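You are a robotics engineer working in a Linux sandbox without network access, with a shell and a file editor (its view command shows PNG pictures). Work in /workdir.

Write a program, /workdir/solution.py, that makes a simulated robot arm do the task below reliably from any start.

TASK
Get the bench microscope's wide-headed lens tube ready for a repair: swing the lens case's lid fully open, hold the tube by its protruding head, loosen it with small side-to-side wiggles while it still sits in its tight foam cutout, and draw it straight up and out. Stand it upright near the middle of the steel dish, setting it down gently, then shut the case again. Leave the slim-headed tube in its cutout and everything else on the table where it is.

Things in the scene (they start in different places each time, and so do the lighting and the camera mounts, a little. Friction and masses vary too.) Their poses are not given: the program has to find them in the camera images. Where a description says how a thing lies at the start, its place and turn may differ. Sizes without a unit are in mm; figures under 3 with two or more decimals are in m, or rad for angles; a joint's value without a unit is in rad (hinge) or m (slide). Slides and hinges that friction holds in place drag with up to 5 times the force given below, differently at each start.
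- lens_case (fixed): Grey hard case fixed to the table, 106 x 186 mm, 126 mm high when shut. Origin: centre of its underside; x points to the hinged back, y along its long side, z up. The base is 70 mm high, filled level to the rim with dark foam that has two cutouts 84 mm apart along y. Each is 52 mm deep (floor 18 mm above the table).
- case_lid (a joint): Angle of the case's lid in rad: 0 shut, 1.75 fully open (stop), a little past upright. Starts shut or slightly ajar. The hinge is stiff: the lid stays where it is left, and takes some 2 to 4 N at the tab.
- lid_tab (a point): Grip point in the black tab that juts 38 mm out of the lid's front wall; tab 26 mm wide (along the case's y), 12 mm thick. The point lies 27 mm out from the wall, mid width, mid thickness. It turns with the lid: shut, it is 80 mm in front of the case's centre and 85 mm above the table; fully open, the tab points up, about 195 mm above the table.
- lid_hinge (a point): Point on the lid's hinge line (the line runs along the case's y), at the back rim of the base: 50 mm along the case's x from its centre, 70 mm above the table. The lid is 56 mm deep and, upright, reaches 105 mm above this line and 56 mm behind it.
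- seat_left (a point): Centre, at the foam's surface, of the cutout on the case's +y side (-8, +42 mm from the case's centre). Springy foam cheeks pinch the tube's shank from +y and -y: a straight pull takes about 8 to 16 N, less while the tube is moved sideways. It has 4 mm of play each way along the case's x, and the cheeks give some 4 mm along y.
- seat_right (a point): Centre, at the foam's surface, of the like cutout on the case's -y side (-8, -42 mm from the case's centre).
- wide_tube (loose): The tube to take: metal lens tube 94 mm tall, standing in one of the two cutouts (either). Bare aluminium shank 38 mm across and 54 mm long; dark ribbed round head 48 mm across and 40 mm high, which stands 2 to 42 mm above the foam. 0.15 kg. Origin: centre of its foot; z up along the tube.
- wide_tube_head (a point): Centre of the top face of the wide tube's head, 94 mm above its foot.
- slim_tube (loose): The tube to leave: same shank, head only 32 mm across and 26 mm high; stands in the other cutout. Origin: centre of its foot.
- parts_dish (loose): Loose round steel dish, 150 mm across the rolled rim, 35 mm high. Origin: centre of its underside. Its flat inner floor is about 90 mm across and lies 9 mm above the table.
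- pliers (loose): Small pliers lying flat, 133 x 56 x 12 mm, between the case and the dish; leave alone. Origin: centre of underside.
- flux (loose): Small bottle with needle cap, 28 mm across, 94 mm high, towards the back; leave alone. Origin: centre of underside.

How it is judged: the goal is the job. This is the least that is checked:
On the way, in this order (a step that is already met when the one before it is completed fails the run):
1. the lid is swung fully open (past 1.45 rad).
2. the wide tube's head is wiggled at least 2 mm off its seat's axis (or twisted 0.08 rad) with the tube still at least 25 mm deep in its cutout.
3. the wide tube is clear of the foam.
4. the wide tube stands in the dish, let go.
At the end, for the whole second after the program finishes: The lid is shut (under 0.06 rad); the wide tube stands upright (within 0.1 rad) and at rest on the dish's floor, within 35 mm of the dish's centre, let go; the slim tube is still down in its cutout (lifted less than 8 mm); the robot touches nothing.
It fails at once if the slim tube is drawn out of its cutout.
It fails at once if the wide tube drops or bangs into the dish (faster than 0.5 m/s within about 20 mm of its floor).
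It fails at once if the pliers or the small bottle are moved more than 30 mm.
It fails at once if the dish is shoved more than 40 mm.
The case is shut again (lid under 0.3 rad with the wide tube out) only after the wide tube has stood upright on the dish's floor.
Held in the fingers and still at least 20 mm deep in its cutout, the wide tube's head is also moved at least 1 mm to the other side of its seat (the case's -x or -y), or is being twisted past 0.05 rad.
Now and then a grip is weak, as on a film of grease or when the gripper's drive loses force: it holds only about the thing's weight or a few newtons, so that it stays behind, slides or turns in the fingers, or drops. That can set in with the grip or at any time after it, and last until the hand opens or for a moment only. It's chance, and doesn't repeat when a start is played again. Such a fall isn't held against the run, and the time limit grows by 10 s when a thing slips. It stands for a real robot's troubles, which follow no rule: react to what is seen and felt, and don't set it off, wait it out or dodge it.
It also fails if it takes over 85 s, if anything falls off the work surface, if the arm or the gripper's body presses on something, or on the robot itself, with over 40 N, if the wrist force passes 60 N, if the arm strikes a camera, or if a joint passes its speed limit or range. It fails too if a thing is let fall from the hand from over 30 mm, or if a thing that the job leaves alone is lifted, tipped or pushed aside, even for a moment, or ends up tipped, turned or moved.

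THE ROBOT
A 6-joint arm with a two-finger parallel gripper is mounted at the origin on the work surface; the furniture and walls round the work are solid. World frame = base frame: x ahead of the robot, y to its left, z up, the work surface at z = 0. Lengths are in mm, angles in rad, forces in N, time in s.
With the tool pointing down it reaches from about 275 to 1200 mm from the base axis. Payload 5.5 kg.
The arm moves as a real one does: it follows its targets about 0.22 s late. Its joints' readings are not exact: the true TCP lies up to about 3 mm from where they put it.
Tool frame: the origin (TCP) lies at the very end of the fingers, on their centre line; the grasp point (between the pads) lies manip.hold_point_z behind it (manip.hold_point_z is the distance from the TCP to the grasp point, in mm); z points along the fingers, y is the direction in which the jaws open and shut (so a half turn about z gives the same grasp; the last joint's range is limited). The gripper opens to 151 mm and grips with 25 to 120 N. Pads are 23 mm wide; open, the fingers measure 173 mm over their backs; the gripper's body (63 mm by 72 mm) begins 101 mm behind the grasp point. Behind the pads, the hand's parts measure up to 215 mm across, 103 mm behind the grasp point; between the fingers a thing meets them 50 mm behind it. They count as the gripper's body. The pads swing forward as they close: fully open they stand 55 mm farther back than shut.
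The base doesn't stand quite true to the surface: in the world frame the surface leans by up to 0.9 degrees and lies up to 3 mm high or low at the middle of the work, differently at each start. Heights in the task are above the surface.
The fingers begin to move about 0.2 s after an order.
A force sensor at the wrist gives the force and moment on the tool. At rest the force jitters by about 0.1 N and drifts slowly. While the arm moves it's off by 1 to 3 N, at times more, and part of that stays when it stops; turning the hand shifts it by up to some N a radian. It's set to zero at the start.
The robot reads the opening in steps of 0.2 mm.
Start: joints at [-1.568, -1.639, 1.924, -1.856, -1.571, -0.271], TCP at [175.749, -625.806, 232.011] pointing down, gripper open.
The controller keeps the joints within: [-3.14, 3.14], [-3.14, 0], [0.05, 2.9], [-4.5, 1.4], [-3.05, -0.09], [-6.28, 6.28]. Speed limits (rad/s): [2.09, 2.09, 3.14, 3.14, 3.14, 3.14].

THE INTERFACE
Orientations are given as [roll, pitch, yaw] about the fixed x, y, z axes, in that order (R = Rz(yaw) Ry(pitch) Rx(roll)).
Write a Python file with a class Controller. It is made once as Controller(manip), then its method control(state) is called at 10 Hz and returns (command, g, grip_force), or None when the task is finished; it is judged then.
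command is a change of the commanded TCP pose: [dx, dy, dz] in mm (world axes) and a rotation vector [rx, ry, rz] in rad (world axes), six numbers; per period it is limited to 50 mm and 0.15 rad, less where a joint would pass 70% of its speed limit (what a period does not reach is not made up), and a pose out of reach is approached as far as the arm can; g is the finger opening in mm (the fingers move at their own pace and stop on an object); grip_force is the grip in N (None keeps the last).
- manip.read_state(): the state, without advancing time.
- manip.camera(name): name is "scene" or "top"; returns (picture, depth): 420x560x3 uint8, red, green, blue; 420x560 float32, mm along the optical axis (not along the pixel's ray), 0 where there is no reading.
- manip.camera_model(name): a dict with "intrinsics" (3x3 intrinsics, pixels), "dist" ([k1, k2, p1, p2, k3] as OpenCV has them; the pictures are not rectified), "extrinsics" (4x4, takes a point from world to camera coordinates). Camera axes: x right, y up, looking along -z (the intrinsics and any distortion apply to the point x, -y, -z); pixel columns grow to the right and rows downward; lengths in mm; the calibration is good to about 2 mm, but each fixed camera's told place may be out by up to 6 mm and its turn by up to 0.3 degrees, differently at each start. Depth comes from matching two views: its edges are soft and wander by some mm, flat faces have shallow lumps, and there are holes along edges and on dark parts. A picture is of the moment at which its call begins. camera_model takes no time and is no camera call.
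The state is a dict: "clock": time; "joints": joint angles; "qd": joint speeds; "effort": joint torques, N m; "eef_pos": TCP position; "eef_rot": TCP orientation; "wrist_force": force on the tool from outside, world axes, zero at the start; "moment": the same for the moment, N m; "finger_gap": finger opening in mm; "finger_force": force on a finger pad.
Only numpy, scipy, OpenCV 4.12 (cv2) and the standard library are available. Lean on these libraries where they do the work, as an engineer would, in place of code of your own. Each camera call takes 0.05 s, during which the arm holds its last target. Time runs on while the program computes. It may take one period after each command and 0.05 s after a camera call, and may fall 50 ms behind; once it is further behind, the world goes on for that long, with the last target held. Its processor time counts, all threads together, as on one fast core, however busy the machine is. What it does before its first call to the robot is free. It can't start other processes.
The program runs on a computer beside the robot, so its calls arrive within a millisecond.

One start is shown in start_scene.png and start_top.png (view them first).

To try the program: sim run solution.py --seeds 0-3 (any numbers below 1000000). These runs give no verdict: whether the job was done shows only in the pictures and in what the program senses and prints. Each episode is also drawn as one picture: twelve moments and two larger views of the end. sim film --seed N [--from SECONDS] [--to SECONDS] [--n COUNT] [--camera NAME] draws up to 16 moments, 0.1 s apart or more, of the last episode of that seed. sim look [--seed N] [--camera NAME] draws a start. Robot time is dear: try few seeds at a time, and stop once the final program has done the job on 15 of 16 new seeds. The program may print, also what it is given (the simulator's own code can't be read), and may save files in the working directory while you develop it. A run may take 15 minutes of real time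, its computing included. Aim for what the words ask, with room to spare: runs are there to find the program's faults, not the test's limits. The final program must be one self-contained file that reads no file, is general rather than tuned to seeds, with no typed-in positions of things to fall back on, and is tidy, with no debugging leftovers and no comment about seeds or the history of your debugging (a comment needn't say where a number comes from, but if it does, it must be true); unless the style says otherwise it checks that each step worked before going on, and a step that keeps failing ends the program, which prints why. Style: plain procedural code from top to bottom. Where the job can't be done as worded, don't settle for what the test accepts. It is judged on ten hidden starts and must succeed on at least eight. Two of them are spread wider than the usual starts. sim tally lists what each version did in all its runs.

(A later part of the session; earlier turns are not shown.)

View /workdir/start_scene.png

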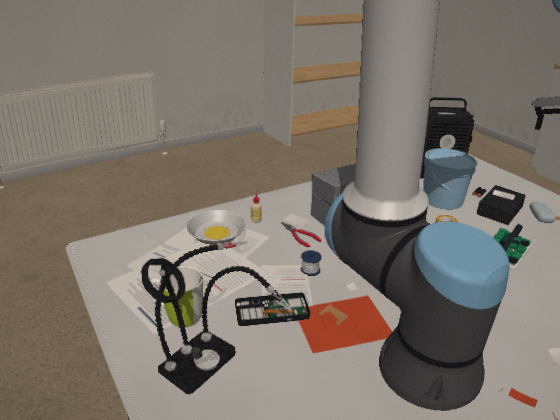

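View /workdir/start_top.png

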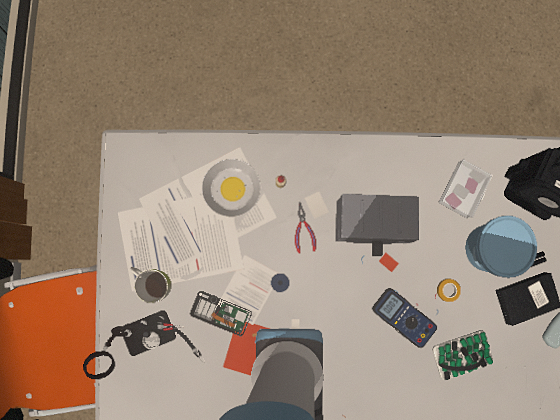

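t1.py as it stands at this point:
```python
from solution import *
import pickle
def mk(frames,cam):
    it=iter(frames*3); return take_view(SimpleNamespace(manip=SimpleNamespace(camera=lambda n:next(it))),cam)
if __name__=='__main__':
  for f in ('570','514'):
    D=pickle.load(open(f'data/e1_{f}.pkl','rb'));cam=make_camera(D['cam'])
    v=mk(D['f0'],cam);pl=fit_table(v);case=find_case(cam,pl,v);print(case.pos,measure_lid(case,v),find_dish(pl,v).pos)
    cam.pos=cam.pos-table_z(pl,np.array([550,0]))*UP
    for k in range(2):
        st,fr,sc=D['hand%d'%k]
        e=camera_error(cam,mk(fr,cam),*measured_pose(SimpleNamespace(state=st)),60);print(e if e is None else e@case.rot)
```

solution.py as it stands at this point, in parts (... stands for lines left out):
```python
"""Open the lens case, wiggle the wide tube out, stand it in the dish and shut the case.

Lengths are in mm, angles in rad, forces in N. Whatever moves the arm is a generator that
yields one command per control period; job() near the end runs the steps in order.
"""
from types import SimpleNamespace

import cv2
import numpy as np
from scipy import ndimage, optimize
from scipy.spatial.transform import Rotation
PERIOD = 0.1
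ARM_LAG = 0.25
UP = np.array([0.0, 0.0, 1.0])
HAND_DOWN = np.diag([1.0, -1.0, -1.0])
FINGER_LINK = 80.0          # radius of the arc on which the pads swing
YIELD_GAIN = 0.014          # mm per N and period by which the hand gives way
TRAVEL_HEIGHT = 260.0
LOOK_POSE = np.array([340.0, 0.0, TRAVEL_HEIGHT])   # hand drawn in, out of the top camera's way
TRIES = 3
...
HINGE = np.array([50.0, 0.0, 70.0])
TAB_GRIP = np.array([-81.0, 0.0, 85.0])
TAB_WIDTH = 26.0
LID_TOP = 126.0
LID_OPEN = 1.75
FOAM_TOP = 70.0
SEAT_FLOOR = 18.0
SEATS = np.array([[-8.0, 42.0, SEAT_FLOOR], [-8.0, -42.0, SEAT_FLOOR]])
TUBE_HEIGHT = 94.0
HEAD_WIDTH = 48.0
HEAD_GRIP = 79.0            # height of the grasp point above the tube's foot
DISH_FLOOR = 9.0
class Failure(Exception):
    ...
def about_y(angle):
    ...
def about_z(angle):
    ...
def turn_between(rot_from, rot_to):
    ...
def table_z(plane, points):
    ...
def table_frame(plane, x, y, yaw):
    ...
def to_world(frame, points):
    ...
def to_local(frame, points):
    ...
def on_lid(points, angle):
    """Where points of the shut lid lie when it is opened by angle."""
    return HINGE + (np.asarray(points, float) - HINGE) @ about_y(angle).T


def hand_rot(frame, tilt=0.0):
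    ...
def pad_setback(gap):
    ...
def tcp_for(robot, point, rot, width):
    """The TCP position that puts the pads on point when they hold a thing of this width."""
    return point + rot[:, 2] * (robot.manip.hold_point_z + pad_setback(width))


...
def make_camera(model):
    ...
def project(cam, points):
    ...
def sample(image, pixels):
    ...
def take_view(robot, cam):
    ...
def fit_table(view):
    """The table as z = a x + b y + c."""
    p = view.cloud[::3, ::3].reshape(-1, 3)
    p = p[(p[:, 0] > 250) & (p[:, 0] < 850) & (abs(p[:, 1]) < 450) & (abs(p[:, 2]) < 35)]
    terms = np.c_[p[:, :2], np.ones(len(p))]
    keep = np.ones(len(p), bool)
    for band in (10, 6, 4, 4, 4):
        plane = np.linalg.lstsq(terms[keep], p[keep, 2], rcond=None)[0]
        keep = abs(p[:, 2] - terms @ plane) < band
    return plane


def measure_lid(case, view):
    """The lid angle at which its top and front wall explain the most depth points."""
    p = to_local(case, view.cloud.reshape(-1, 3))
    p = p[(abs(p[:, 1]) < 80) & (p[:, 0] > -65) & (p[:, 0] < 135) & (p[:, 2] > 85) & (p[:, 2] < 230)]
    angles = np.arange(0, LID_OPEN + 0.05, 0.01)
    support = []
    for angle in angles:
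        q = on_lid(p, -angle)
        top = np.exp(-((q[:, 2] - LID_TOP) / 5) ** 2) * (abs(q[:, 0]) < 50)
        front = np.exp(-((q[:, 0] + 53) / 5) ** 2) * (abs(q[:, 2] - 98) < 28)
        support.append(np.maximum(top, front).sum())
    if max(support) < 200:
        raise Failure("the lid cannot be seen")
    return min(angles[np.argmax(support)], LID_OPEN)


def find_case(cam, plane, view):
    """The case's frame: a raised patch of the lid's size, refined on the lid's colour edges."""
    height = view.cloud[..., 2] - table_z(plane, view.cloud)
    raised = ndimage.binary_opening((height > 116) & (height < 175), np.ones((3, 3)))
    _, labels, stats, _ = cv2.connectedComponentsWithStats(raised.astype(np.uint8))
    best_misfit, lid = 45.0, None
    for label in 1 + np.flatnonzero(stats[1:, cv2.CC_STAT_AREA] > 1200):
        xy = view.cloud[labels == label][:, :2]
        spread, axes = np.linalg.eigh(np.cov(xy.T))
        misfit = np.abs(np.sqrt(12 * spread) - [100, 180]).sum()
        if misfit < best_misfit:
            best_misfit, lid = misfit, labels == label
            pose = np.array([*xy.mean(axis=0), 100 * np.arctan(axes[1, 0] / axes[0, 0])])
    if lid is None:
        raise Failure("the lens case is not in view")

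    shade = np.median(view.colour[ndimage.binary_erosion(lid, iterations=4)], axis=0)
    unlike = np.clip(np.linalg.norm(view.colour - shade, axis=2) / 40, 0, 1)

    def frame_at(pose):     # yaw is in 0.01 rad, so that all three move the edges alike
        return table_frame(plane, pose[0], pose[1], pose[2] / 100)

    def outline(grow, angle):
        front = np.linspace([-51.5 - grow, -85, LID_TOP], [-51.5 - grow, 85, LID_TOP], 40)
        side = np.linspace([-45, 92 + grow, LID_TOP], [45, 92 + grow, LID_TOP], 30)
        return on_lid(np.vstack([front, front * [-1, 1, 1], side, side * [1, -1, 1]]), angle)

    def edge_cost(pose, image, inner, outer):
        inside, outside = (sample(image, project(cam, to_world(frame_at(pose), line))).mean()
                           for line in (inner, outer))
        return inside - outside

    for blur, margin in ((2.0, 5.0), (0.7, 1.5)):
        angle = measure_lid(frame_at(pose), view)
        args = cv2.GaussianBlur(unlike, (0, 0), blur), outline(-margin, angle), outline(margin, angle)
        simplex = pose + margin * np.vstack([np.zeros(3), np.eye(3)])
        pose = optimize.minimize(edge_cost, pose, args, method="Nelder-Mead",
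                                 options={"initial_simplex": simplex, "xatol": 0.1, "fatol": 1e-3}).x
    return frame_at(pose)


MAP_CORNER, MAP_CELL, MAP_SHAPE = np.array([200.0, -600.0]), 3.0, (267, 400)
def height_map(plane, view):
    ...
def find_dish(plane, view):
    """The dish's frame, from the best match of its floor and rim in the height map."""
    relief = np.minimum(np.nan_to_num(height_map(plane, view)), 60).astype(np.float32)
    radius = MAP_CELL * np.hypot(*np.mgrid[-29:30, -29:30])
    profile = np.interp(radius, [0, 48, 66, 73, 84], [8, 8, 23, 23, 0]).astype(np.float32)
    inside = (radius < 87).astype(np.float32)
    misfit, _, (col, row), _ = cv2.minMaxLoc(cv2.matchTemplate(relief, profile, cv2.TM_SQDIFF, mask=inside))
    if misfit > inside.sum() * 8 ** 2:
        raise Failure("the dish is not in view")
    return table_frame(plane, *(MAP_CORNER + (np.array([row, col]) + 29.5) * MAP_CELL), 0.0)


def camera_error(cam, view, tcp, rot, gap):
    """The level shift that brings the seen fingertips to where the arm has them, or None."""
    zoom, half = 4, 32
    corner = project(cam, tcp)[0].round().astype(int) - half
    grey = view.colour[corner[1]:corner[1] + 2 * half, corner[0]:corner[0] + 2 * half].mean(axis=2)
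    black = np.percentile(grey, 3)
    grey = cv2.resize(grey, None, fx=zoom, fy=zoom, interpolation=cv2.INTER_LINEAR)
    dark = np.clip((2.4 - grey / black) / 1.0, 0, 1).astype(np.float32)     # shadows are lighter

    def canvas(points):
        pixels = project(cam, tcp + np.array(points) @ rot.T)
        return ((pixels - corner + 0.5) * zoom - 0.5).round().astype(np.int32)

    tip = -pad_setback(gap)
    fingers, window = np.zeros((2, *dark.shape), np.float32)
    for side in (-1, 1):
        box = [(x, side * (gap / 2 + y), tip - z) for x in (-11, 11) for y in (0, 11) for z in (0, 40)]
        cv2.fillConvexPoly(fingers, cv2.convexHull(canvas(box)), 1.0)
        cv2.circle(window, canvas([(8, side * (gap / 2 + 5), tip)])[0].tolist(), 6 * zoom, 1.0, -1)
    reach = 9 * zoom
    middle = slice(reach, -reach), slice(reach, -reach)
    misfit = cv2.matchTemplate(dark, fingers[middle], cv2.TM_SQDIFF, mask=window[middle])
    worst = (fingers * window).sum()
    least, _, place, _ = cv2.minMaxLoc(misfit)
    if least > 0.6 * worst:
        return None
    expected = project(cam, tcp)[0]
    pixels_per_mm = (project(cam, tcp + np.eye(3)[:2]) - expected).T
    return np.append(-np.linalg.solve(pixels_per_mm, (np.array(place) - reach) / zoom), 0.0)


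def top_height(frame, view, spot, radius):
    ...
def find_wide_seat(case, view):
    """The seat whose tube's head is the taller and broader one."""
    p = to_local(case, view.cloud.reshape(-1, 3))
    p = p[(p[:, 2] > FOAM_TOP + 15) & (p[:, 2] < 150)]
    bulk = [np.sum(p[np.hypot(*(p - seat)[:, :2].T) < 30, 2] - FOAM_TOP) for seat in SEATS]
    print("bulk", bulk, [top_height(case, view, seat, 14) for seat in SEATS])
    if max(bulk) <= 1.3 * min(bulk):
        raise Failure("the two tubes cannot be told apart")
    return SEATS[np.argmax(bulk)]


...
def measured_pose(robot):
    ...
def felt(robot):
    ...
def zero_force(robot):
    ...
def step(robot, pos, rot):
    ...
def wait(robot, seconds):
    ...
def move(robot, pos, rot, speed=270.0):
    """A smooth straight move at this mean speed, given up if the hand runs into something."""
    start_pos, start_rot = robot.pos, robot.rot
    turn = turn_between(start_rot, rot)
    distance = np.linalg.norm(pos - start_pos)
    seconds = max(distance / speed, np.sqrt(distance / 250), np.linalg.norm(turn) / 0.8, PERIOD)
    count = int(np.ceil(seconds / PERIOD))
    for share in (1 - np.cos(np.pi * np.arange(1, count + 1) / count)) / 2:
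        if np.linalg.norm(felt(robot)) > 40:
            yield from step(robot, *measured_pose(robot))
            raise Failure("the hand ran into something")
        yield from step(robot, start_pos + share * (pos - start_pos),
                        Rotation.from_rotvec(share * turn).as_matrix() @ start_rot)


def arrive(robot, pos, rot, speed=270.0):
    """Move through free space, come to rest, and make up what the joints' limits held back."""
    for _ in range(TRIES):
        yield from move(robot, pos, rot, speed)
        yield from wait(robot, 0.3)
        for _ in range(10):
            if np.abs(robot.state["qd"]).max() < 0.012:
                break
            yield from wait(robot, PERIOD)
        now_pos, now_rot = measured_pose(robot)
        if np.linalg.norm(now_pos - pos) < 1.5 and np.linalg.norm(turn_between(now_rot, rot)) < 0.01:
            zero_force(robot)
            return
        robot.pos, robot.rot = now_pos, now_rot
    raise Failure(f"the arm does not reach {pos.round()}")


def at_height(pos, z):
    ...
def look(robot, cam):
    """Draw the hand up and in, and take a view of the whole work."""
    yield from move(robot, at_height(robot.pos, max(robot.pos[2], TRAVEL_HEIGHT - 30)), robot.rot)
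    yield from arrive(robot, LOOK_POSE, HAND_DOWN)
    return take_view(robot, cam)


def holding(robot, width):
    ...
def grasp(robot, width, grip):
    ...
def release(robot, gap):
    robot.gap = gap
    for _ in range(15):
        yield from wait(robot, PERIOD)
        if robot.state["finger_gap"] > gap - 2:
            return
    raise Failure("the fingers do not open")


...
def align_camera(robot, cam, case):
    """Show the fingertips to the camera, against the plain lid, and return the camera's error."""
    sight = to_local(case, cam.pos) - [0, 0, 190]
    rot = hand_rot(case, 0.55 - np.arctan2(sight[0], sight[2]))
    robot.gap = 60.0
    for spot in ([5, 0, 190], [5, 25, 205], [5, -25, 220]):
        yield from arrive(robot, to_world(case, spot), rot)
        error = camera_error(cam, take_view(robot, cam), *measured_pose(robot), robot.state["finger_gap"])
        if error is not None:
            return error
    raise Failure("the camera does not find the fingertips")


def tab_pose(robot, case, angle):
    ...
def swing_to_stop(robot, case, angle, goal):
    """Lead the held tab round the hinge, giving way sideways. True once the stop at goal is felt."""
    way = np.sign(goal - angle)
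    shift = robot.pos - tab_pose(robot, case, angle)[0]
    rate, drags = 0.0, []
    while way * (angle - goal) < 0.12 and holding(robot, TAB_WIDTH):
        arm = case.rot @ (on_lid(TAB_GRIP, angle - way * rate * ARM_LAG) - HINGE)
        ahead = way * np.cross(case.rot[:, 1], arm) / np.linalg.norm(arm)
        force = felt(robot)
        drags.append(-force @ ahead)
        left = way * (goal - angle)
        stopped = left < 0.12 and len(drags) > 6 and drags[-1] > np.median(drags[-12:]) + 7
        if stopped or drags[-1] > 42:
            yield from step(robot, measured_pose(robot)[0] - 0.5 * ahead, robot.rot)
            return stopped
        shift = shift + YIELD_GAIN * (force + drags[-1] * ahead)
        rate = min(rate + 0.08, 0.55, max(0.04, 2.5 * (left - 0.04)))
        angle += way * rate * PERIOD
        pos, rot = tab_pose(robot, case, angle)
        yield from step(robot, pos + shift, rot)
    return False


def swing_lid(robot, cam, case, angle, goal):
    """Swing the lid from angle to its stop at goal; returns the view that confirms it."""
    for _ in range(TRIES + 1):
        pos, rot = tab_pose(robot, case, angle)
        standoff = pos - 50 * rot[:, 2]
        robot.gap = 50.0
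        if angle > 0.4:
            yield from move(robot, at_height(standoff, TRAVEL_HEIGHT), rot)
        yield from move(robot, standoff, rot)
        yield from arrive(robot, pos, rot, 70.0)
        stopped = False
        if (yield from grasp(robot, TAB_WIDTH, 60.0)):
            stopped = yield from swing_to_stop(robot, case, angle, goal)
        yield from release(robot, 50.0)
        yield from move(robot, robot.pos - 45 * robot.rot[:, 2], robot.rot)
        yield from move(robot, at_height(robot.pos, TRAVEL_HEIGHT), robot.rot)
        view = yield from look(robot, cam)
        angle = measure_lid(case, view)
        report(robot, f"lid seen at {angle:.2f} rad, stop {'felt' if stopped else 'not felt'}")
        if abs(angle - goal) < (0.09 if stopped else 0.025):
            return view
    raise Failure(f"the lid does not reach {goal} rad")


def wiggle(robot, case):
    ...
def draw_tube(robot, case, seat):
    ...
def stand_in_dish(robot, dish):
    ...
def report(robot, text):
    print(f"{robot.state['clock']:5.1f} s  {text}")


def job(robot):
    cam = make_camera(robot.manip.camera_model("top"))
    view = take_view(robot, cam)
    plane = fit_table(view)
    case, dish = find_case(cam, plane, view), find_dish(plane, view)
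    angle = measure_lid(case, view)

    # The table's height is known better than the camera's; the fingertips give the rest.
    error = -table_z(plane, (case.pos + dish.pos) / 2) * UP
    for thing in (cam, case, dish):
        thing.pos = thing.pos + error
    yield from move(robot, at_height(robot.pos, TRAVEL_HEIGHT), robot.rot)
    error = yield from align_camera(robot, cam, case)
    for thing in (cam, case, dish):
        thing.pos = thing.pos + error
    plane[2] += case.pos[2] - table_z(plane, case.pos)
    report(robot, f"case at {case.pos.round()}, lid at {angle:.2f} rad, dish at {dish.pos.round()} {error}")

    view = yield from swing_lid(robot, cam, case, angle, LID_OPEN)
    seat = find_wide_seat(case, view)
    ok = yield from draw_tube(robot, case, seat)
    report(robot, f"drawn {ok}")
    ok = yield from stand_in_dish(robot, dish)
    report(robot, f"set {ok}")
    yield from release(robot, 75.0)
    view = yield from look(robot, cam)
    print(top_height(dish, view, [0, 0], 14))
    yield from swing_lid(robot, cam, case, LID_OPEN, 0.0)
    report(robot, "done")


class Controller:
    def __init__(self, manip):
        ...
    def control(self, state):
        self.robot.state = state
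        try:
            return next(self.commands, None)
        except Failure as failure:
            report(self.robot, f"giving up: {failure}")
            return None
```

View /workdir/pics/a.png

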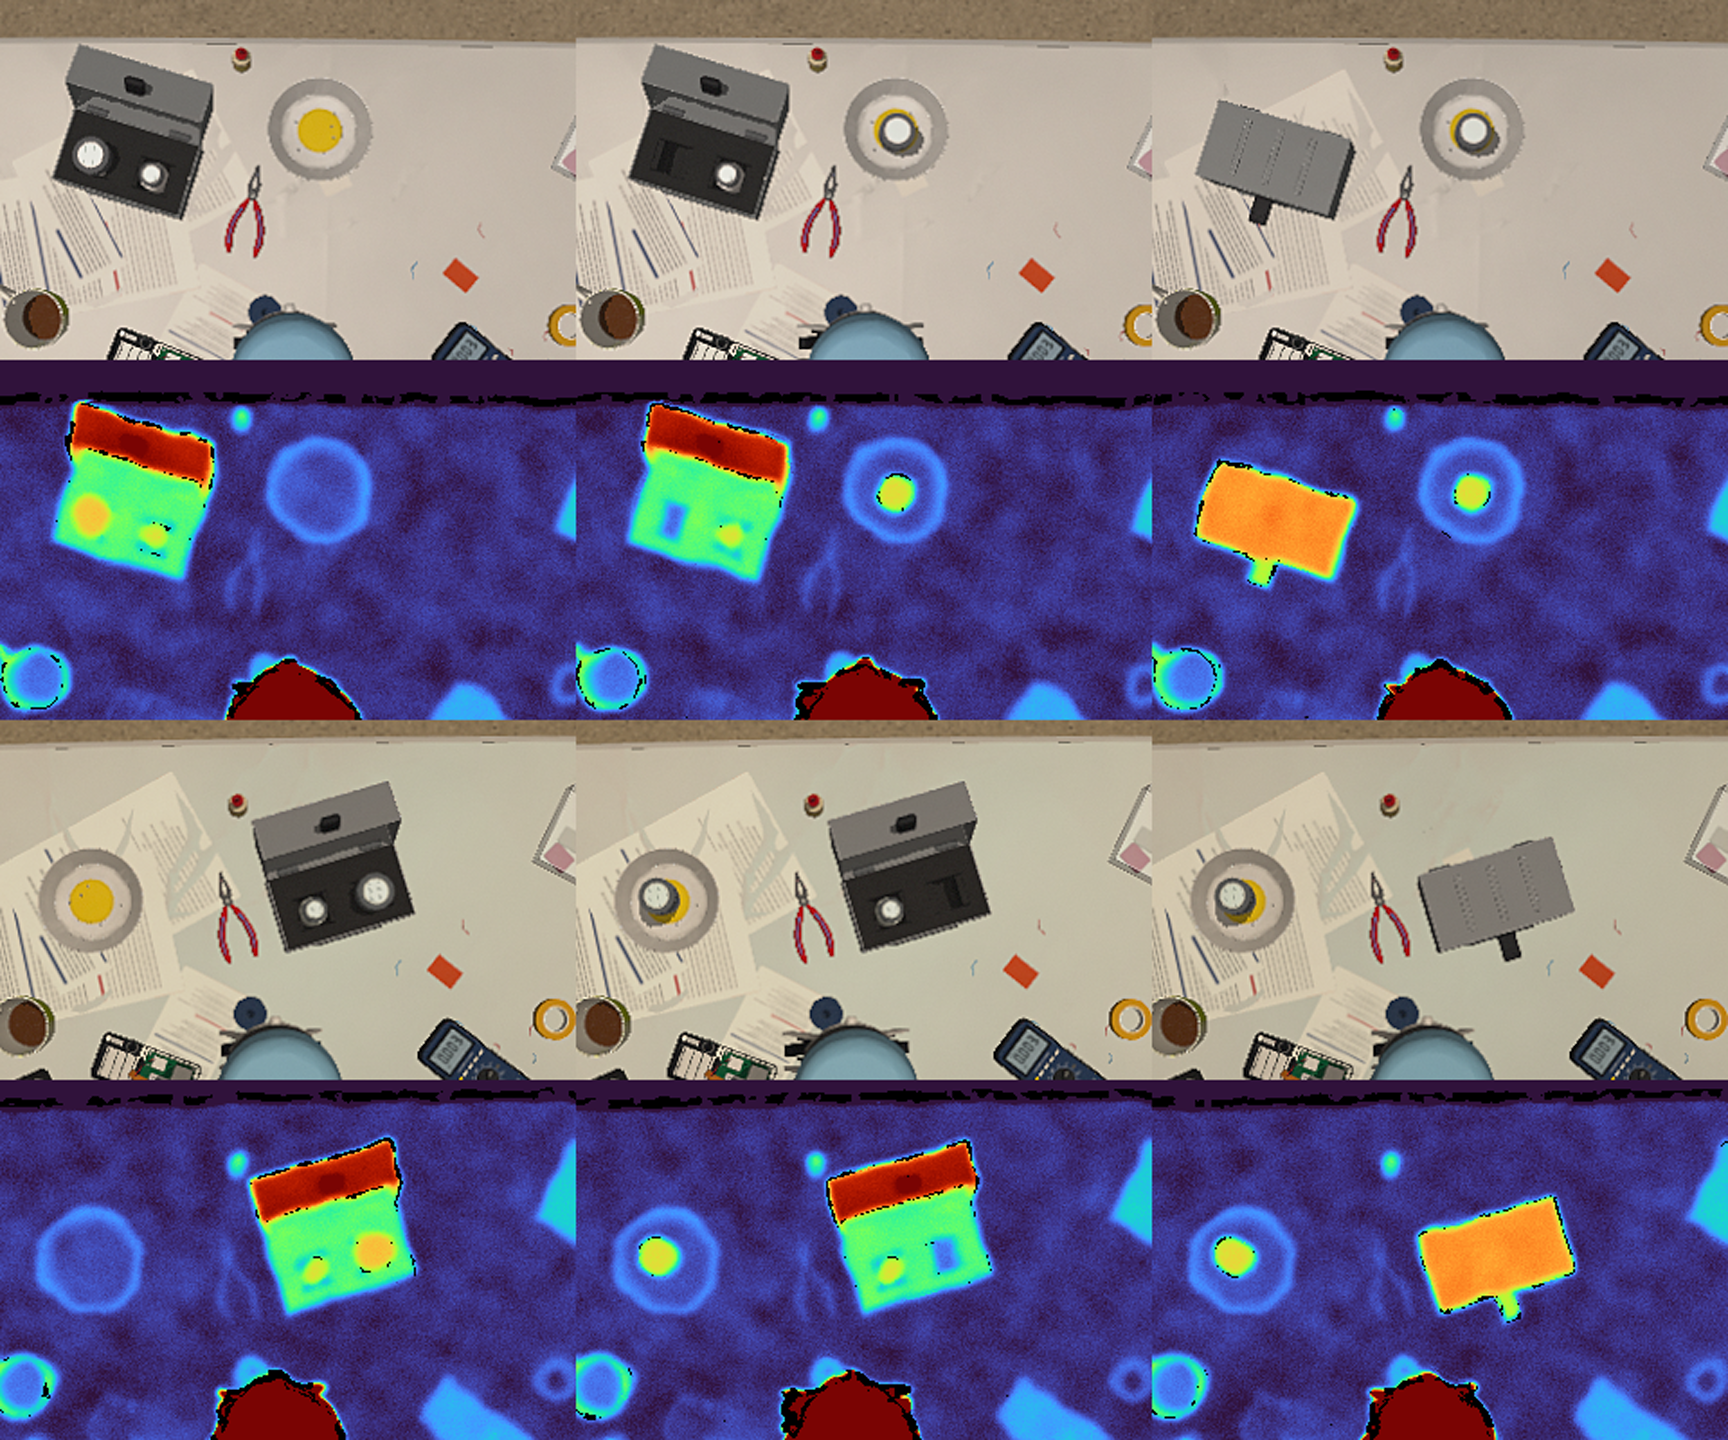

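```bash
cd /workdir; cat > solution.py <<'E'
"""Open the lens case, wiggle the wide tube out, stand it in the dish and shut the case.

Lengths are in mm, angles in rad, forces in N. Whatever moves the arm is a generator that
yields one command per control period; job() near the end runs the steps in order.
"""
from types import SimpleNamespace

import cv2
import numpy as np
from scipy import ndimage, optimize
from scipy.spatial.transform import Rotation

PERIOD = 0.1
ARM_LAG = 0.25
UP = np.array([0.0, 0.0, 1.0])
HAND_DOWN = np.diag([1.0, -1.0, -1.0])
FINGER_LINK = 80.0          # radius of the arc on which the pads swing
GRIP = 50.0
YIELD_GAIN = 0.015          # mm per N and period by which the hand gives way
TRAVEL_HEIGHT = 260.0       # clears the tab of the open lid
LOOK_POS = np.array([340.0, 0.0, TRAVEL_HEIGHT])    # hand drawn in, out of the top camera's way
TRIES = 4

# The case, in its own frame, with the lid shut.
HINGE = np.array([50.0, 0.0, 70.0])
TAB_GRIP = np.array([-81.0, 0.0, 85.0])
TAB_WIDTH = 26.0
TAB_GAP = 50.0              # finger opening round the tab
LID_TOP = 126.0
LID_OPEN = 1.75
FOAM_TOP = 70.0
SEAT_FLOOR = 18.0
SEATS = np.array([[-8.0, 42.0, SEAT_FLOOR], [-8.0, -42.0, SEAT_FLOOR]])

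TUBE_HEIGHT = 94.0
SHANK_WIDTH = 38.0
HEAD_WIDTH = 48.0
HEAD_GAP = 66.0             # finger opening round the head
HEAD_GRIP = 78.0            # distance of the grasp point from the tube's foot
DISH_FLOOR = 9.0

# The grid of the height maps: rows along world x, columns along world y.
MAP_CORNER = np.array([200.0, -600.0])
MAP_CELL = 3.0
MAP_SHAPE = (267, 400)
MAP_XY = MAP_CORNER + (np.dstack(np.indices(MAP_SHAPE)) + 0.5) * MAP_CELL


class Failure(Exception):
    """The job cannot go on; the message says why."""


class Slipped(Exception):
    """What the fingers should hold is not between them."""


# ---------------------------------------------------------------- geometry

def rotation(rotvec):
    return Rotation.from_rotvec(rotvec).as_matrix()


def turn_between(rot_from, rot_to):
    return Rotation.from_matrix(rot_to @ rot_from.T).as_rotvec()


def heading(vector):
    return np.arctan2(vector[1], vector[0])


def at_height(pos, z):
    return np.array([pos[0], pos[1], z])


def table_z(plane, points):
    return points[..., 0] * plane[0] + points[..., 1] * plane[1] + plane[2]


def table_frame(plane, xy, yaw):
    """A frame that stands on the table at xy."""
    return SimpleNamespace(pos=at_height(xy, table_z(plane, xy)),
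                           rot=rotation([plane[1], -plane[0], 0]) @ rotation(yaw * UP))


def to_world(frame, points):
    return frame.pos + np.asarray(points, float) @ frame.rot.T


def to_local(frame, points):
    return (points - frame.pos) @ frame.rot


def on_lid(points, angle):
    """Where points of the shut lid lie when it is opened by angle."""
    return HINGE + (np.asarray(points, float) - HINGE) @ rotation([0, angle, 0]).T


def hand_rot(axes, tilt=0.0):
    """Jaws along the y of axes; fingers down, tilted towards their x."""
    return axes @ rotation([0, -tilt, 0]) @ HAND_DOWN


def outward_tilt(point):
    """How far the fingers may tilt away from the base at point without the wrist crowding it."""
    return np.clip((np.linalg.norm(point[:2]) - 300) / 400, 0.2, 0.75)


def pad_setback(gap):
    return FINGER_LINK - np.sqrt(FINGER_LINK ** 2 - (gap / 2) ** 2)


def tcp_for(robot, point, rot, width):
    """The TCP position that puts the pads on point when they hold a thing of this width."""
    return point + rot[:, 2] * (robot.manip.hold_point_z + pad_setback(width))


# ---------------------------------------------------------------- seeing

def make_camera(model):
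    matrix, dist = model["intrinsics"], model["dist"]
    pose = np.linalg.inv(model["extrinsics"])
    rows, cols = np.indices((420, 560), np.float32)
    flat = cv2.undistortPoints(np.dstack([cols, rows]).reshape(-1, 1, 2), matrix, dist)
    flat = flat.reshape(*rows.shape, 2)
    rays = np.dstack([flat[..., 0], -flat[..., 1], -np.ones_like(rows)]) @ pose[:3, :3].T
    return SimpleNamespace(matrix=matrix, dist=dist, rot=pose[:3, :3], pos=pose[:3, 3], rays=rays)


def project(cam, points):
    local = to_local(cam, np.reshape(points, (-1, 3))) * [1, -1, -1]
    return cv2.projectPoints(local, np.zeros(3), np.zeros(3), cam.matrix, cam.dist)[0][:, 0]


def mean_at(cam, image, points):
    """The mean of a one-channel image over the places where points appear."""
    return ndimage.map_coordinates(image, project(cam, points).T[::-1], order=1, mode="nearest").mean()


def take_view(robot, cam):
    """Three top pictures averaged: the colour image, and the world points that have a depth."""
    pictures, depths = zip(*[robot.manip.camera("top") for _ in range(3)])
    count = np.count_nonzero(depths, axis=0)
    seen = count > 0
    depth = np.sum(depths, axis=0)[seen] / count[seen]
    return SimpleNamespace(colour=np.mean(pictures, axis=0, dtype=np.float32),
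                           points=cam.pos + cam.rays[seen] * depth[:, None])


def fit_table(view):
    """The table as z = a x + b y + c."""
    p = view.points[::7]
    p = p[(p[:, 0] > 250) & (p[:, 0] < 850) & (abs(p[:, 1]) < 450) & (abs(p[:, 2]) < 35)]
    terms = np.c_[p[:, :2], np.ones(len(p))]
    keep = np.ones(len(p), bool)
    for band in (10, 6, 4, 4, 4):
        plane = np.linalg.lstsq(terms[keep], p[keep, 2], rcond=None)[0]
        keep = abs(p[:, 2] - terms @ plane) < band
    return plane


def height_map(plane, view):
    """Heights above the table, the arm left out; NaN where nothing is seen."""
    height = view.points[:, 2] - table_z(plane, view.points)
    cell = (view.points[:, :2] - MAP_CORNER) / MAP_CELL
    keep = (height > -20) & (height < 230) & (cell >= 0).all(axis=1) & (cell < MAP_SHAPE).all(axis=1)
    index = np.ravel_multi_index(cell[keep].astype(int).T, MAP_SHAPE)
    total, count = (
        ndimage.gaussian_filter(np.bincount(index, weights, np.prod(MAP_SHAPE)).reshape(MAP_SHAPE), 0.8)
        for weights in (height[keep], np.ones(len(index))))
    return np.where(count > 0.05, total / np.maximum(count, 0.05), np.nan)


def measure_lid(case, view):
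    """The lid angle at which its top and front wall explain the most depth points."""
    p = to_local(case, view.points)
    p = p[(abs(p[:, 1]) < 80) & (abs(p[:, 0] - 35) < 100) & (p[:, 2] > 85) & (p[:, 2] < 230)]
    angles = np.linspace(0, LID_OPEN, 176)
    support = []
    for angle in angles:
        q = on_lid(p, -angle)
        top = np.exp(-((q[:, 2] - LID_TOP) / 5) ** 2) * (abs(q[:, 0]) < 50)
        front = np.exp(-((q[:, 0] + 53) / 5) ** 2) * (abs(q[:, 2] - 98) < 28)
        support.append(np.maximum(top, front).sum())
    if max(support) < 200:
        raise Failure("the lid cannot be seen")
    return angles[np.argmax(support)]


def find_lid_top(plane, view):
    """Place and yaw of the best free-standing rectangle of the lid's size and height."""
    heights = height_map(plane, view)
    raised = ((heights > 112) & (heights < 175)).astype(np.float32)
    offsets = MAP_CELL * np.dstack(np.mgrid[-40:41, -40:41])
    found = []
    for yaw in np.linspace(-1.0, 1.0, 26):
        beyond = (abs(offsets @ rotation(yaw * UP)[:2, :2]) - [51, 91]).max(axis=2)
        inside, ring = beyond < 0, (beyond >= 0) & (beyond < 12)
        score = cv2.filter2D(raised, -1, inside / inside.sum() - ring / ring.sum())
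        _, best, _, (col, row) = cv2.minMaxLoc(score)
        found.append((best, yaw, row, col))
    best, yaw, row, col = max(found)
    if best < 0.7:
        raise Failure("the lens case is not in view")
    return MAP_XY[row, col], yaw


def find_case(cam, plane, view):
    """The case's frame, found by depth and refined on the colour edges of the lid's top."""
    def frame_at(pose):     # yaw is in 0.01 rad, so that all three move the edges alike
        return table_frame(plane, pose[:2], pose[2] / 100)

    def outline(grow, angle):
        front = np.linspace([-51.5 - grow, -85, LID_TOP], [-51.5 - grow, 85, LID_TOP], 40)
        side = np.linspace([-45, 92 + grow, LID_TOP], [45, 92 + grow, LID_TOP], 30)
        return on_lid(np.vstack([front, front * [-1, 1, 1], side, side * [1, -1, 1]]), angle)

    def edge_cost(pose, image, inner, outer):
        frame = frame_at(pose)
        return mean_at(cam, image, to_world(frame, inner)) - mean_at(cam, image, to_world(frame, outer))

    xy, yaw = find_lid_top(plane, view)
    frame = table_frame(plane, xy, yaw)
    middle = on_lid(LID_TOP * UP, measure_lid(frame, view))
    col, row = project(cam, to_world(frame, middle[2] * UP))[0].astype(int)
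    shade = np.median(view.colour[row - 12:row + 13, col - 12:col + 13], axis=(0, 1))
    unlike = np.clip(np.linalg.norm(view.colour - shade, axis=2) / 40, 0, 1)

    pose = np.append(xy - middle[0] * frame.rot[:2, 0], 100 * yaw)
    for blur, margin in ((2.0, 5.0), (0.7, 1.5)):
        angle = measure_lid(frame_at(pose), view)
        args = cv2.GaussianBlur(unlike, (0, 0), blur), outline(-margin, angle), outline(margin, angle)
        simplex = pose + margin * np.vstack([np.zeros(3), np.eye(3)])
        pose = optimize.minimize(edge_cost, pose, args, method="Nelder-Mead",
                                 options={"initial_simplex": simplex, "xatol": 0.1, "fatol": 1e-3}).x
    return frame_at(pose)


def find_dish(plane, view):
    """The dish's frame, from the best match of its floor and rim in the height map."""
    heights = np.minimum(np.nan_to_num(height_map(plane, view)), 40).astype(np.float32)
    half = 28
    radius = MAP_CELL * np.hypot(*np.mgrid[-half:half + 1, -half:half + 1])
    profile = np.interp(radius, [0, 48, 66, 73, 84], [8, 8, 23, 23, 0]).astype(np.float32)
    inside = (radius < 85).astype(np.float32)
    misfit, _, (col, row), _ = cv2.minMaxLoc(cv2.matchTemplate(heights, profile, cv2.TM_SQDIFF, mask=inside))
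    if misfit > inside.sum() * 8 ** 2:
        raise Failure("the dish is not in view")
    return table_frame(plane, MAP_XY[row + half, col + half], 0.0)


def camera_error(cam, view, tcp, rot, gap):
    """The level shift that brings the seen fingertips to where the arm has them, or None."""
    zoom, half = 4, 34
    expected = project(cam, tcp)[0]
    corner = expected.astype(int) - half
    grey = view.colour[corner[1]:corner[1] + 2 * half, corner[0]:corner[0] + 2 * half].mean(axis=2)
    grey = cv2.resize(grey / np.percentile(grey, 3), None, fx=zoom, fy=zoom)
    dark = np.clip(2.4 - grey, 0, 1).astype(np.float32)     # the fingers are darker than their shadows

    def on_canvas(points):
        pixels = project(cam, tcp + np.array(points) @ rot.T)
        return ((pixels - corner + 0.5) * zoom - 0.5).round().astype(np.int32)

    tip = -pad_setback(gap)
    fingers, window = np.zeros((2, *dark.shape), np.float32)
    for side in (-1, 1):
        box = [(x, side * (gap / 2 + y), tip - z) for x in (-11, 11) for y in (0, 11) for z in (0, 40)]
        cv2.fillConvexPoly(fingers, cv2.convexHull(on_canvas(box)), 1.0)
        cv2.circle(window, on_canvas([(8, side * (gap / 2 + 5), tip)])[0].tolist(), 6 * zoom, 1.0, -1)
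    reach = 9 * zoom
    middle = slice(reach, -reach), slice(reach, -reach)
    misfit, _, place, _ = cv2.minMaxLoc(
        cv2.matchTemplate(dark, fingers[middle], cv2.TM_SQDIFF, mask=window[middle]))
    if misfit > 0.6 * (fingers * window).sum():
        return None
    pixels_per_mm = (project(cam, tcp + np.eye(3)[:2]) - expected).T
    return at_height(np.linalg.solve(pixels_per_mm, (reach - np.array(place)) / zoom), 0.0)


def find_wide_seat(case, view):
    """The seat whose tube has the bulkier head."""
    p = to_local(case, view.points)
    p = p[(p[:, 2] > FOAM_TOP + 15) & (p[:, 2] < 150)]
    bulk = [np.sum(p[np.linalg.norm((p - seat)[:, :2], axis=1) < 30, 2] - FOAM_TOP) for seat in SEATS]
    if max(bulk) <= 1.5 * min(bulk):
        raise Failure("the two tubes cannot be told apart")
    return SEATS[np.argmax(bulk)]


def ground_map(plane, view, seat_pos):
    """The height map of the opened case and all round it, as it would be without the wide tube."""
    ground = height_map(plane, view)
    ground[np.linalg.norm(MAP_XY - seat_pos[:2], axis=2) < 36] = FOAM_TOP
    return ndimage.grey_dilation(np.nan_to_num(ground), size=3)


def find_tube(cam, plane, view, ground, seat_pos):
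    """The wide tube, as what stands out of ground: its foot, its axis, and whether it is seated."""
    heights = height_map(plane, view)
    labels, count = ndimage.label(ndimage.binary_opening(heights - ground > 14, np.ones((5, 5))))
    sizes = np.bincount(labels.ravel(), minlength=2)[1:]
    if count == 0 or sizes.max() * MAP_CELL ** 2 < 700:
        raise Failure("the wide tube is not in view")
    patch = labels == 1 + np.argmax(sizes)
    xy, z = MAP_XY[patch], heights[patch]
    top = np.percentile(z, 85)
    spread, directions = np.linalg.eigh(np.cov(xy.T))
    is_round = spread[1] < 2 * spread[0]
    centre = xy[z > top - 15].mean(axis=0)
    seated = is_round and np.linalg.norm(centre - seat_pos[:2]) < 12 and top < FOAM_TOP + TUBE_HEIGHT
    if seated or top - np.median(ground[patch]) > 72:
        foot = at_height(centre, table_z(plane, centre) + top - TUBE_HEIGHT)
        return SimpleNamespace(foot=foot, axis=table_frame(plane, centre, 0.0).rot[:, 2], seated=seated)

    # It lies on its side: of the two ends, the head is the darker.
    along = (xy - xy.mean(axis=0)) @ directions[:, 1]
    ends = []
    for side in (-1, 1):
        part = (side * along > 8) & (side * along < 40)
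        spot = xy[part].mean(axis=0)
        ridge = at_height(spot, table_z(plane, spot) + np.percentile(z[part], 85))
        around = ridge + np.mgrid[-8:9:4, -8:9:4, 0:1].reshape(3, -1).T
        ends.append((mean_at(cam, view.colour.mean(axis=2), around), ridge))
    (_, head), (_, shank) = sorted(ends, key=lambda end: end[0])
    head, shank = head - HEAD_WIDTH / 2 * UP, shank - SHANK_WIDTH / 2 * UP
    axis = (head - shank) / np.linalg.norm(head - shank)
    return SimpleNamespace(foot=(head + shank) / 2 - TUBE_HEIGHT / 2 * axis, axis=axis, seated=False)


def crowding(view, pos, rot):
    """How many seen points lie where the open hand and the wrist would be."""
    points = view.points[view.points[:, 2] < 230]
    x, y, z = ((points - pos) @ rot).T
    x, y, back = abs(x), abs(y), -z - pad_setback(HEAD_GAP)
    fingers = (x < 16) & (abs(y - HEAD_GAP / 2 - 8) < 10) & (back > -2) & (back < 30)
    links = (x < 26) & (y > HEAD_GAP / 2) & (y < HEAD_GAP / 2 + 50) & (back >= 30) & (back < 110)
    body = (np.hypot(x, y) < 60) & (back >= 110) & (back < 480)
    return np.count_nonzero(fingers | links | body)


def first_clear(view, poses, what):
    """The first of the poses at which the hand has room."""
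    for pos, rot in poses:
        if crowding(view, pos, rot) < 12:
            return pos, rot
    raise Failure(f"the hand has no room to {what}")


# ---------------------------------------------------------------- moving

def report(robot, text):
    print(f"{robot.state['clock']:5.1f} s  {text}")


def measured_pose(robot):
    return robot.state["eef_pos"], Rotation.from_euler("xyz", robot.state["eef_rot"]).as_matrix()


def felt(robot):
    return robot.state["wrist_force"] - robot.force_zero


def zero_force(robot):
    robot.force_zero = robot.state["wrist_force"].copy()


def step(robot, pos, rot):
    """Command this TCP pose for one period, and check that what is held is still there."""
    change = np.r_[pos - robot.pos, turn_between(robot.rot, rot)]
    robot.pos, robot.rot = pos, rot
    yield change, robot.gap, robot.grip
    if robot.held_width and not -6 < robot.state["finger_gap"] - robot.held_width < 3:
        raise Slipped


def wait(robot, seconds):
    for _ in range(round(seconds / PERIOD)):
        yield from step(robot, robot.pos, robot.rot)


def move(robot, pos, rot, speed=260.0):
    """A smooth straight move at this mean speed, given up if the hand runs into something."""
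    start_pos, start_rot = robot.pos, robot.rot
    turn = turn_between(start_rot, rot)
    distance = np.linalg.norm(pos - start_pos)
    seconds = max(distance / speed, np.sqrt(distance / 250), np.linalg.norm(turn) / 0.8, PERIOD)
    count = int(np.ceil(seconds / PERIOD))
    for share in (1 - np.cos(np.pi * np.arange(1, count + 1) / count)) / 2:
        if np.linalg.norm(felt(robot)) > 40:
            yield from step(robot, *measured_pose(robot))
            raise Failure("the hand ran into something")
        yield from step(robot, start_pos + share * (pos - start_pos), rotation(share * turn) @ start_rot)


def arrive(robot, pos, rot, speed=260.0):
    """Move through free space, come to rest, and make up what the joints' limits held back."""
    for _ in range(TRIES):
        yield from move(robot, pos, rot, speed)
        yield from wait(robot, 0.3)
        for _ in range(10):
            if np.abs(robot.state["qd"]).max() < 0.012:
                break
            yield from wait(robot, PERIOD)
        now_pos, now_rot = measured_pose(robot)
        if np.linalg.norm(now_pos - pos) < 1.5 and np.linalg.norm(turn_between(now_rot, rot)) < 0.01:
            zero_force(robot)
            return
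        robot.pos, robot.rot = now_pos, now_rot
    raise Failure(f"the arm does not reach {pos.round()}")


def look(robot, cam):
    """Draw the hand up and in, and take a view of the whole work."""
    yield from move(robot, at_height(robot.pos, max(robot.pos[2], TRAVEL_HEIGHT - 15)), robot.rot)
    yield from arrive(robot, LOOK_POS, HAND_DOWN)
    return take_view(robot, cam)


def grasp(robot, width):
    """Close lightly, let the hand centre itself on the thing, then squeeze."""
    robot.gap, robot.grip = width + 6, 25.0
    yield from wait(robot, 0.2)
    robot.gap = 0.0
    yield from wait(robot, 0.3)
    for grip in (25.0, GRIP):
        robot.grip = grip
        for count in range(12):
            force = felt(robot)
            if count >= 3 and np.linalg.norm(force) < 4:
                break
            yield from step(robot, robot.pos + 1.3 * YIELD_GAIN * force, robot.rot)
    robot.held_width = width


def release(robot, gap):
    robot.held_width, robot.gap = None, gap
    for _ in range(15):
        yield from wait(robot, PERIOD)
        if robot.state["finger_gap"] > gap - 2:
            return
    raise Failure("the fingers do not open")


# ---------------------------------------------------------------- the camera's error

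def sight_fingers(robot, cam, case):
    """Show the fingertips to the camera, against the plain lid, and return the camera's error."""
    sight = to_local(case, cam.pos) - 190 * UP
    rot = hand_rot(case.rot, min(0.55 - np.arctan2(sight[0], sight[2]), 0.85))
    robot.gap = 60.0
    yield from move(robot, at_height(robot.pos, TRAVEL_HEIGHT), robot.rot)
    yield from move(robot, to_world(case, [0, -120, 240]), rot)
    for spot in ([5, 0, 190], [5, 25, 210], [5, -25, 230]):
        yield from arrive(robot, to_world(case, spot), rot)
        error = camera_error(cam, take_view(robot, cam), *measured_pose(robot), robot.state["finger_gap"])
        if error is not None:
            return error
    raise Failure("the camera does not find the fingertips")


def shift_scene(plane, frames, shift):
    """Move the table and the frames along with a correction of the camera's place."""
    plane[2] += shift[2] - plane[:2] @ shift[:2]
    for frame in frames:
        frame.pos = frame.pos + shift


# ---------------------------------------------------------------- the lid

def tab_pose(robot, case, angle):
    """The TCP pose that holds the tab at this lid angle; the hand turns with the lid."""
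    rot = hand_rot(case.rot, outward_tilt(to_world(case, TAB_GRIP)) - angle)
    return tcp_for(robot, to_world(case, on_lid(TAB_GRIP, angle)), rot, TAB_WIDTH), rot


def lead_to_stop(robot, case, angle, goal):
    """Lead the held tab round the hinge, giving way sideways. True once the stop at goal is felt."""
    way = np.sign(goal - LID_OPEN / 2)
    shift = robot.pos - tab_pose(robot, case, angle)[0]
    rate, drags = 0.0, []
    while (left := way * (goal - angle)) > -0.11:
        lever = case.rot @ (on_lid(TAB_GRIP, angle - way * rate * ARM_LAG) - HINGE)
        ahead = way * np.cross(case.rot[:, 1], lever) / np.linalg.norm(lever)
        drag = -felt(robot) @ ahead
        sideways = felt(robot) + drag * ahead
        drags.append(drag)
        if len(drags) == 14:
            robot.lid_drag = max(robot.lid_drag, np.median(drags[4:]))
        stopped = left < 0.15 and drag > max(np.median(drags[-12:]), robot.lid_drag) + 5
        if stopped or drag > 38:
            yield from step(robot, measured_pose(robot)[0] - ahead, robot.rot)
            return stopped
        shift = shift + YIELD_GAIN * sideways
        bearable = np.interp(np.linalg.norm(sideways), [10, 22], [0.55, 0.08])
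        rate = min(rate + 0.08, bearable, max(0.035, 2.5 * (left - 0.06)))
        angle += way * rate * PERIOD
        pos, rot = tab_pose(robot, case, angle)
        yield from step(robot, pos + shift, rot)
    return False


def swing_lid(robot, cam, case, angle, goal):
    """Swing the lid from angle to its stop at goal; returns the view that confirms it."""
    for _ in range(TRIES):
        pos, rot = tab_pose(robot, case, angle)
        standoff = pos - 50 * rot[:, 2]
        robot.gap = TAB_GAP
        if angle > 0.4:
            yield from move(robot, at_height(standoff, TRAVEL_HEIGHT), rot)
        yield from move(robot, standoff, rot)
        yield from arrive(robot, pos, rot, 70.0)
        try:
            yield from grasp(robot, TAB_WIDTH)
            stopped = yield from lead_to_stop(robot, case, angle, goal)
        except Slipped:
            report(robot, "the tab slipped from the fingers")
            stopped = False
        yield from release(robot, TAB_GAP)
        yield from move(robot, robot.pos - 45 * robot.rot[:, 2], robot.rot)
        view = yield from look(robot, cam)
        angle = measure_lid(case, view)
        report(robot, f"lid seen at {angle:.2f} rad, its stop {'felt' if stopped else 'not felt'}")
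        if abs(angle - goal) < (0.055 if stopped else 0.025):
            return view
    raise Failure(f"the lid does not reach {goal} rad")


# ---------------------------------------------------------------- the tube

def grasp_head(robot, pos, rot, travel_z):
    """Come in at travel_z, go down along the fingers to pos, and grasp the tube's head."""
    standoff = pos - 50 * rot[:, 2]
    robot.gap = HEAD_GAP
    yield from move(robot, at_height(standoff, travel_z), rot)
    yield from move(robot, standoff, rot)
    yield from arrive(robot, pos, rot, 60.0)
    yield from grasp(robot, HEAD_WIDTH)


def wiggle(robot, case):
    """Rock the held tube between its foam cheeks, easing it up a little, until it has gone both ways."""
    side, up = case.rot[:, 1], case.rot[:, 2]
    centre = robot.pos
    for swing in (4.8, 6.0):
        start, offsets = robot.pos, []
        for share in np.linspace(0, 1, 40)[1:]:
            sway = swing * np.sin(3 * 2 * np.pi * share)
            yield from step(robot, start + sway * side + 5 * share * up, robot.rot)
            offsets.append((measured_pose(robot)[0] - centre) @ side)
        if min(max(offsets), -min(offsets)) > 2.6:
            report(robot, f"tube wiggled from {min(offsets):.1f} to {max(offsets):.1f} mm")
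            yield from wait(robot, 0.2)
            return
    raise Failure("the tube cannot be wiggled")


def draw_from_case(robot, case, seat, tube, dish):
    """Loosen the seated tube, draw it straight up, and take it past the lid's end towards the dish.

    Returns the tube's foot and axis in the tool frame."""
    risen = to_local(case, tube.foot)[2] - SEAT_FLOOR
    risen = risen if risen > 6 else 0.0     # less than this is the depth camera's error
    rot, up = hand_rot(case.rot), case.rot[:, 2]
    foot = to_world(case, seat + risen * UP)
    pos = tcp_for(robot, foot + HEAD_GRIP * up, rot, HEAD_WIDTH)
    yield from grasp_head(robot, pos, rot, TRAVEL_HEIGHT - 30)
    if risen < 20:
        yield from wiggle(robot, case)
    yield from move(robot, robot.pos + (58 - risen) * up, rot, 40.0)
    yield from move(robot, pos + (120 - risen) * up, rot)
    report(robot, "tube drawn out")
    beside = to_local(case, robot.pos)
    beside[1] = np.copysign(160, to_local(case, dish.pos)[1])
    yield from move(robot, to_world(case, beside), rot)
    return (foot - pos) @ rot, up @ rot


def pick_up_loose(robot, case, tube, view):
    """Take the tube up from where it stands or lies. Returns its foot and axis in the tool frame."""
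    point = tube.foot + HEAD_GRIP * tube.axis
    if tube.axis[2] > 0.9:
        rots = [hand_rot(rotation(yaw * UP) @ case.rot) for yaw in (0, 0.5, -0.5, 1.0, -1.0, 1.5)]
        backs = [0]
    else:
        # Fingers tilted towards the foot lean as much less the other way once the tube is upright.
        axes = rotation(heading(-tube.axis) * UP)
        rots = [hand_rot(axes, share * outward_tilt(point)) for share in (1, 0.6, 0.3)]
        backs = [9, 13]     # the fingertips stay off what it lies on
    pos, rot = first_clear(view, [(tcp_for(robot, point - back * rot[:, 2], rot, HEAD_WIDTH), rot)
                                  for back in backs for rot in rots], "take up the tube")
    yield from grasp_head(robot, pos, rot, TRAVEL_HEIGHT)
    yield from move(robot, robot.pos + 20 * UP, rot, 40.0)
    yield from move(robot, at_height(robot.pos, TRAVEL_HEIGHT + 30), rot)
    if tube.axis[2] <= 0.9:
        yield from move(robot, robot.pos, HAND_DOWN)
    return (tube.foot - pos) @ rot, tube.axis @ rot


def stand_in_dish(robot, dish, foot, axis, view):
    """Bring the held tube upright over the dish's middle and lower it until the floor is felt."""
    up = dish.rot[:, 2]
    if axis[2] < -0.99:
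        rots = [rotation(yaw * up) @ robot.rot for yaw in (0, 0.5, -0.5, 1.0, -1.0)]
    else:
        # A hand that holds the tube aslant reaches in from beyond the dish.
        tilt = np.arctan2(axis[0], -axis[2])
        rots = [hand_rot(dish.rot @ rotation((heading(dish.pos) + yaw) * UP), tilt)
                for yaw in (0, 0.3, -0.3, 0.6, -0.6, 0.9, -0.9)]
    floor = to_world(dish, DISH_FLOOR * UP)
    pos, rot = first_clear(view, [(floor - rot @ foot, rot) for rot in rots], "set the tube down")
    yield from move(robot, at_height(pos, robot.pos[2]), rot)
    yield from arrive(robot, pos + 35 * up, rot)    # room for a tube that has slid down in the fingers
    while (left := (robot.pos - pos) @ up) > -14:
        yield from step(robot, robot.pos - (14.0 if left > 7 else 4.0) * PERIOD * up, rot)
        if felt(robot) @ up > 2.5:
            yield from step(robot, robot.pos + ((measured_pose(robot)[0] - robot.pos) @ up) * up, rot)
            yield from wait(robot, 0.2)
            if felt(robot) @ up > 1.0:
                report(robot, f"the dish's floor is felt {(robot.pos - pos) @ up:.1f} mm from where it was seen")
                return


def stands_in_dish(tube, dish):
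    x, y, z = to_local(dish, tube.foot)
    return tube.axis[2] > 0.9 and np.hypot(x, y) < 22 and abs(z - DISH_FLOOR) < 10


def move_tube(robot, cam, plane, case, dish, view):
    """Get the wide tube standing in the dish, taking it up anew from wherever a slip leaves it."""
    seat = find_wide_seat(case, view)
    seat_pos = to_world(case, seat)
    ground = ground_map(plane, view, seat_pos)
    first_view = view
    tube = find_tube(cam, plane, view, ground, seat_pos)
    for _ in range(TRIES):
        try:
            if tube.seated:
                foot, axis = yield from draw_from_case(robot, case, seat, tube, dish)
            else:
                foot, axis = yield from pick_up_loose(robot, case, tube, view)
            yield from stand_in_dish(robot, dish, foot, axis, first_view)
        except Slipped:
            report(robot, "the tube slipped from the fingers")
        yield from release(robot, HEAD_GAP)
        view = yield from look(robot, cam)
        tube = find_tube(cam, plane, view, ground, seat_pos)
        if stands_in_dish(tube, dish):
            off = np.linalg.norm((tube.foot - dish.pos)[:2])
            report(robot, f"tube seen standing {off:.0f} mm from the dish's middle")
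            return
        report(robot, f"tube seen with its foot at {tube.foot.round()} and its axis along {tube.axis.round(2)}")
    raise Failure("the wide tube does not come to stand in the dish")


# ---------------------------------------------------------------- the job

def job(robot):
    cam = make_camera(robot.manip.camera_model("top"))
    view = take_view(robot, cam)
    plane = fit_table(view)
    case = find_case(cam, plane, view)
    dish = find_dish(plane, view)
    angle = measure_lid(case, view)

    # The table's height is known better than the camera's; the fingertips give its level error.
    shift_scene(plane, (cam, case, dish), -table_z(plane, (case.pos + dish.pos) / 2) * UP)
    error = yield from sight_fingers(robot, cam, case)
    shift_scene(plane, (cam, case, dish), error)
    report(robot, f"case at {case.pos.round()}, lid at {angle:.2f} rad, dish at {dish.pos.round()}")

    view = yield from swing_lid(robot, cam, case, angle, LID_OPEN)
    yield from move_tube(robot, cam, plane, case, dish, view)
    yield from swing_lid(robot, cam, case, LID_OPEN, 0.0)
    report(robot, "done")


class Controller:
    def __init__(self, manip):
        self.robot = SimpleNamespace(manip=manip, state=manip.read_state(), gap=60.0, grip=25.0,
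                                     held_width=None, lid_drag=0.0)
        self.robot.pos, self.robot.rot = measured_pose(self.robot)
        zero_force(self.robot)
        self.commands = job(self.robot)

    def control(self, state):
        self.robot.state = state
        try:
            return next(self.commands, None)
        except Failure as failure:
            report(self.robot, f"giving up: {failure}")
            return None
E
cat > t2.py <<'E'
from t1 import *
import time
for i in range(8):
    d=pickle.load(open(f'/workdir/data/g{i}.pkl','rb'));cam=make_camera(d['top_m']);t=time.process_time();v=mk(d['top'],cam);pl=fit_table(v)
    c=find_case(cam,pl,v);print(c.pos.round(1),heading(c.rot[:,0]).round(3),find_lid_top(pl,v),measure_lid(c,v).round(2),find_dish(pl,v).pos.round(),time.process_time()-t)
for f in ('13618','13742'):
    D=pickle.load(open(f'data/r_{f}.pkl','rb'));cam=make_camera(D['cam']);cam.pos=D['campos'];fr=[x[1] for x in D['frames']]
    v=[mk(fr[k:k+3],cam) for k in (6,9)];case=D['case'];pl=D['plane'];seat=find_wide_seat(case,v[0]);sp=to_world(case,seat);g=ground_map(pl,v[0],sp)
    t=find_tube(cam,pl,v[0],g,sp);print(t,to_local(case,t.foot))
    t=find_tube(cam,pl,v[1],g,sp);print(t,to_local(D['dish'],t.foot),crowding(v[0],to_world(D['dish'],[0,0,65]),hand_rot(case.rot)))
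E
python3 t1.py; python3 t2.py
```

```text
[570.53059652 213.21502194   3.92980949] 0.11 [624.5        -58.5          0.74689671]
[-1.65285073 -0.52618741 -0.00626829]
[-1.10193539 -0.35080863 -0.00417893]
[514.00128781 -98.97181841   1.9551033 ] 0.18 [519.5        253.5          3.67641708]
[ 6.15374984 -7.23319521  0.16236953]
[ 6.37305056 -8.49023914  0.17771064]
[ 536.5 -160.2   -7.5] 0.05 (array([ 537.5, -163.5]), np.float64(0.040000000000000036)) 0.05 [574. 206.  -6.] 0.9124533300000001
[514. -99.   2.] 0.271 (array([ 522.5, -100.5]), np.float64(0.28)) 0.18 [520. 254.   4.] 1.0456688579999998
[601.  224.3   1.6] -0.24 (array([606.5, 226.5]), np.float64(-0.28)) 0.15 [ 552. -202.   -4.] 1.0409374810000003
[570.5 213.2   3.9] -0.291 (array([573.5, 214.5]), np.float64(-0.28)) 0.11 [624. -58.   1.] 1.065222242
[ 474.9 -274.9  -11.3] -0.136 (array([ 474.5, -277.5]), np.float64(-0.12)) 0.01 [636. 128.  -6.] 1.0531592830000003
[ 4.977e+02  1.367e+02 -3.000e-01] -0.257 (array([498.5, 136.5]), np.float64(-0.28)) 0.0 [ 540. -110.   -1.] 1.0555074730000005
[474.3 162.3   5.7] -0.076 (array([477.5, 163.5]), np.float64(-0.040000000000000036)) 0.08 [ 528. -182.    4.] 1.0485104809999992
[ 524.2 -158.4    2.2] -0.161 (array([ 522.5, -160.5]), np.float64(-0.12)) 0.0 [456. 122.   6.] 1.0566154259999987
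namespace(foot=array([576.42537313, 257.94776119,  18.09604891]), axis=array([ 0.00456639, -0.01109821,  0.99992799]), seated=np.True_) [-6.70557945 44.85027786 15.99713196]
namespace(foot=array([610.77941176, -53.29411765,   4.47451289]), axis=array([ 0.00456639, -0.01109821,  0.99992799]), seated=np.False_) [-13.1774041    5.28283105   5.9875233 ] 0
namespace(foot=array([ 529.64893617, -148.75531915,   16.89438411]), axis=array([ 0.01757684, -0.00551143,  0.99983033]), seated=np.True_) [ -5.59531375 -44.06790219  18.18036207]
namespace(foot=array([530.62      , 248.36      ,   7.04182787]), axis=array([ 0.01757684, -0.00551143,  0.99983033]), seated=np.False_) [2.69212392 0.72467199 6.15808403] 0
```

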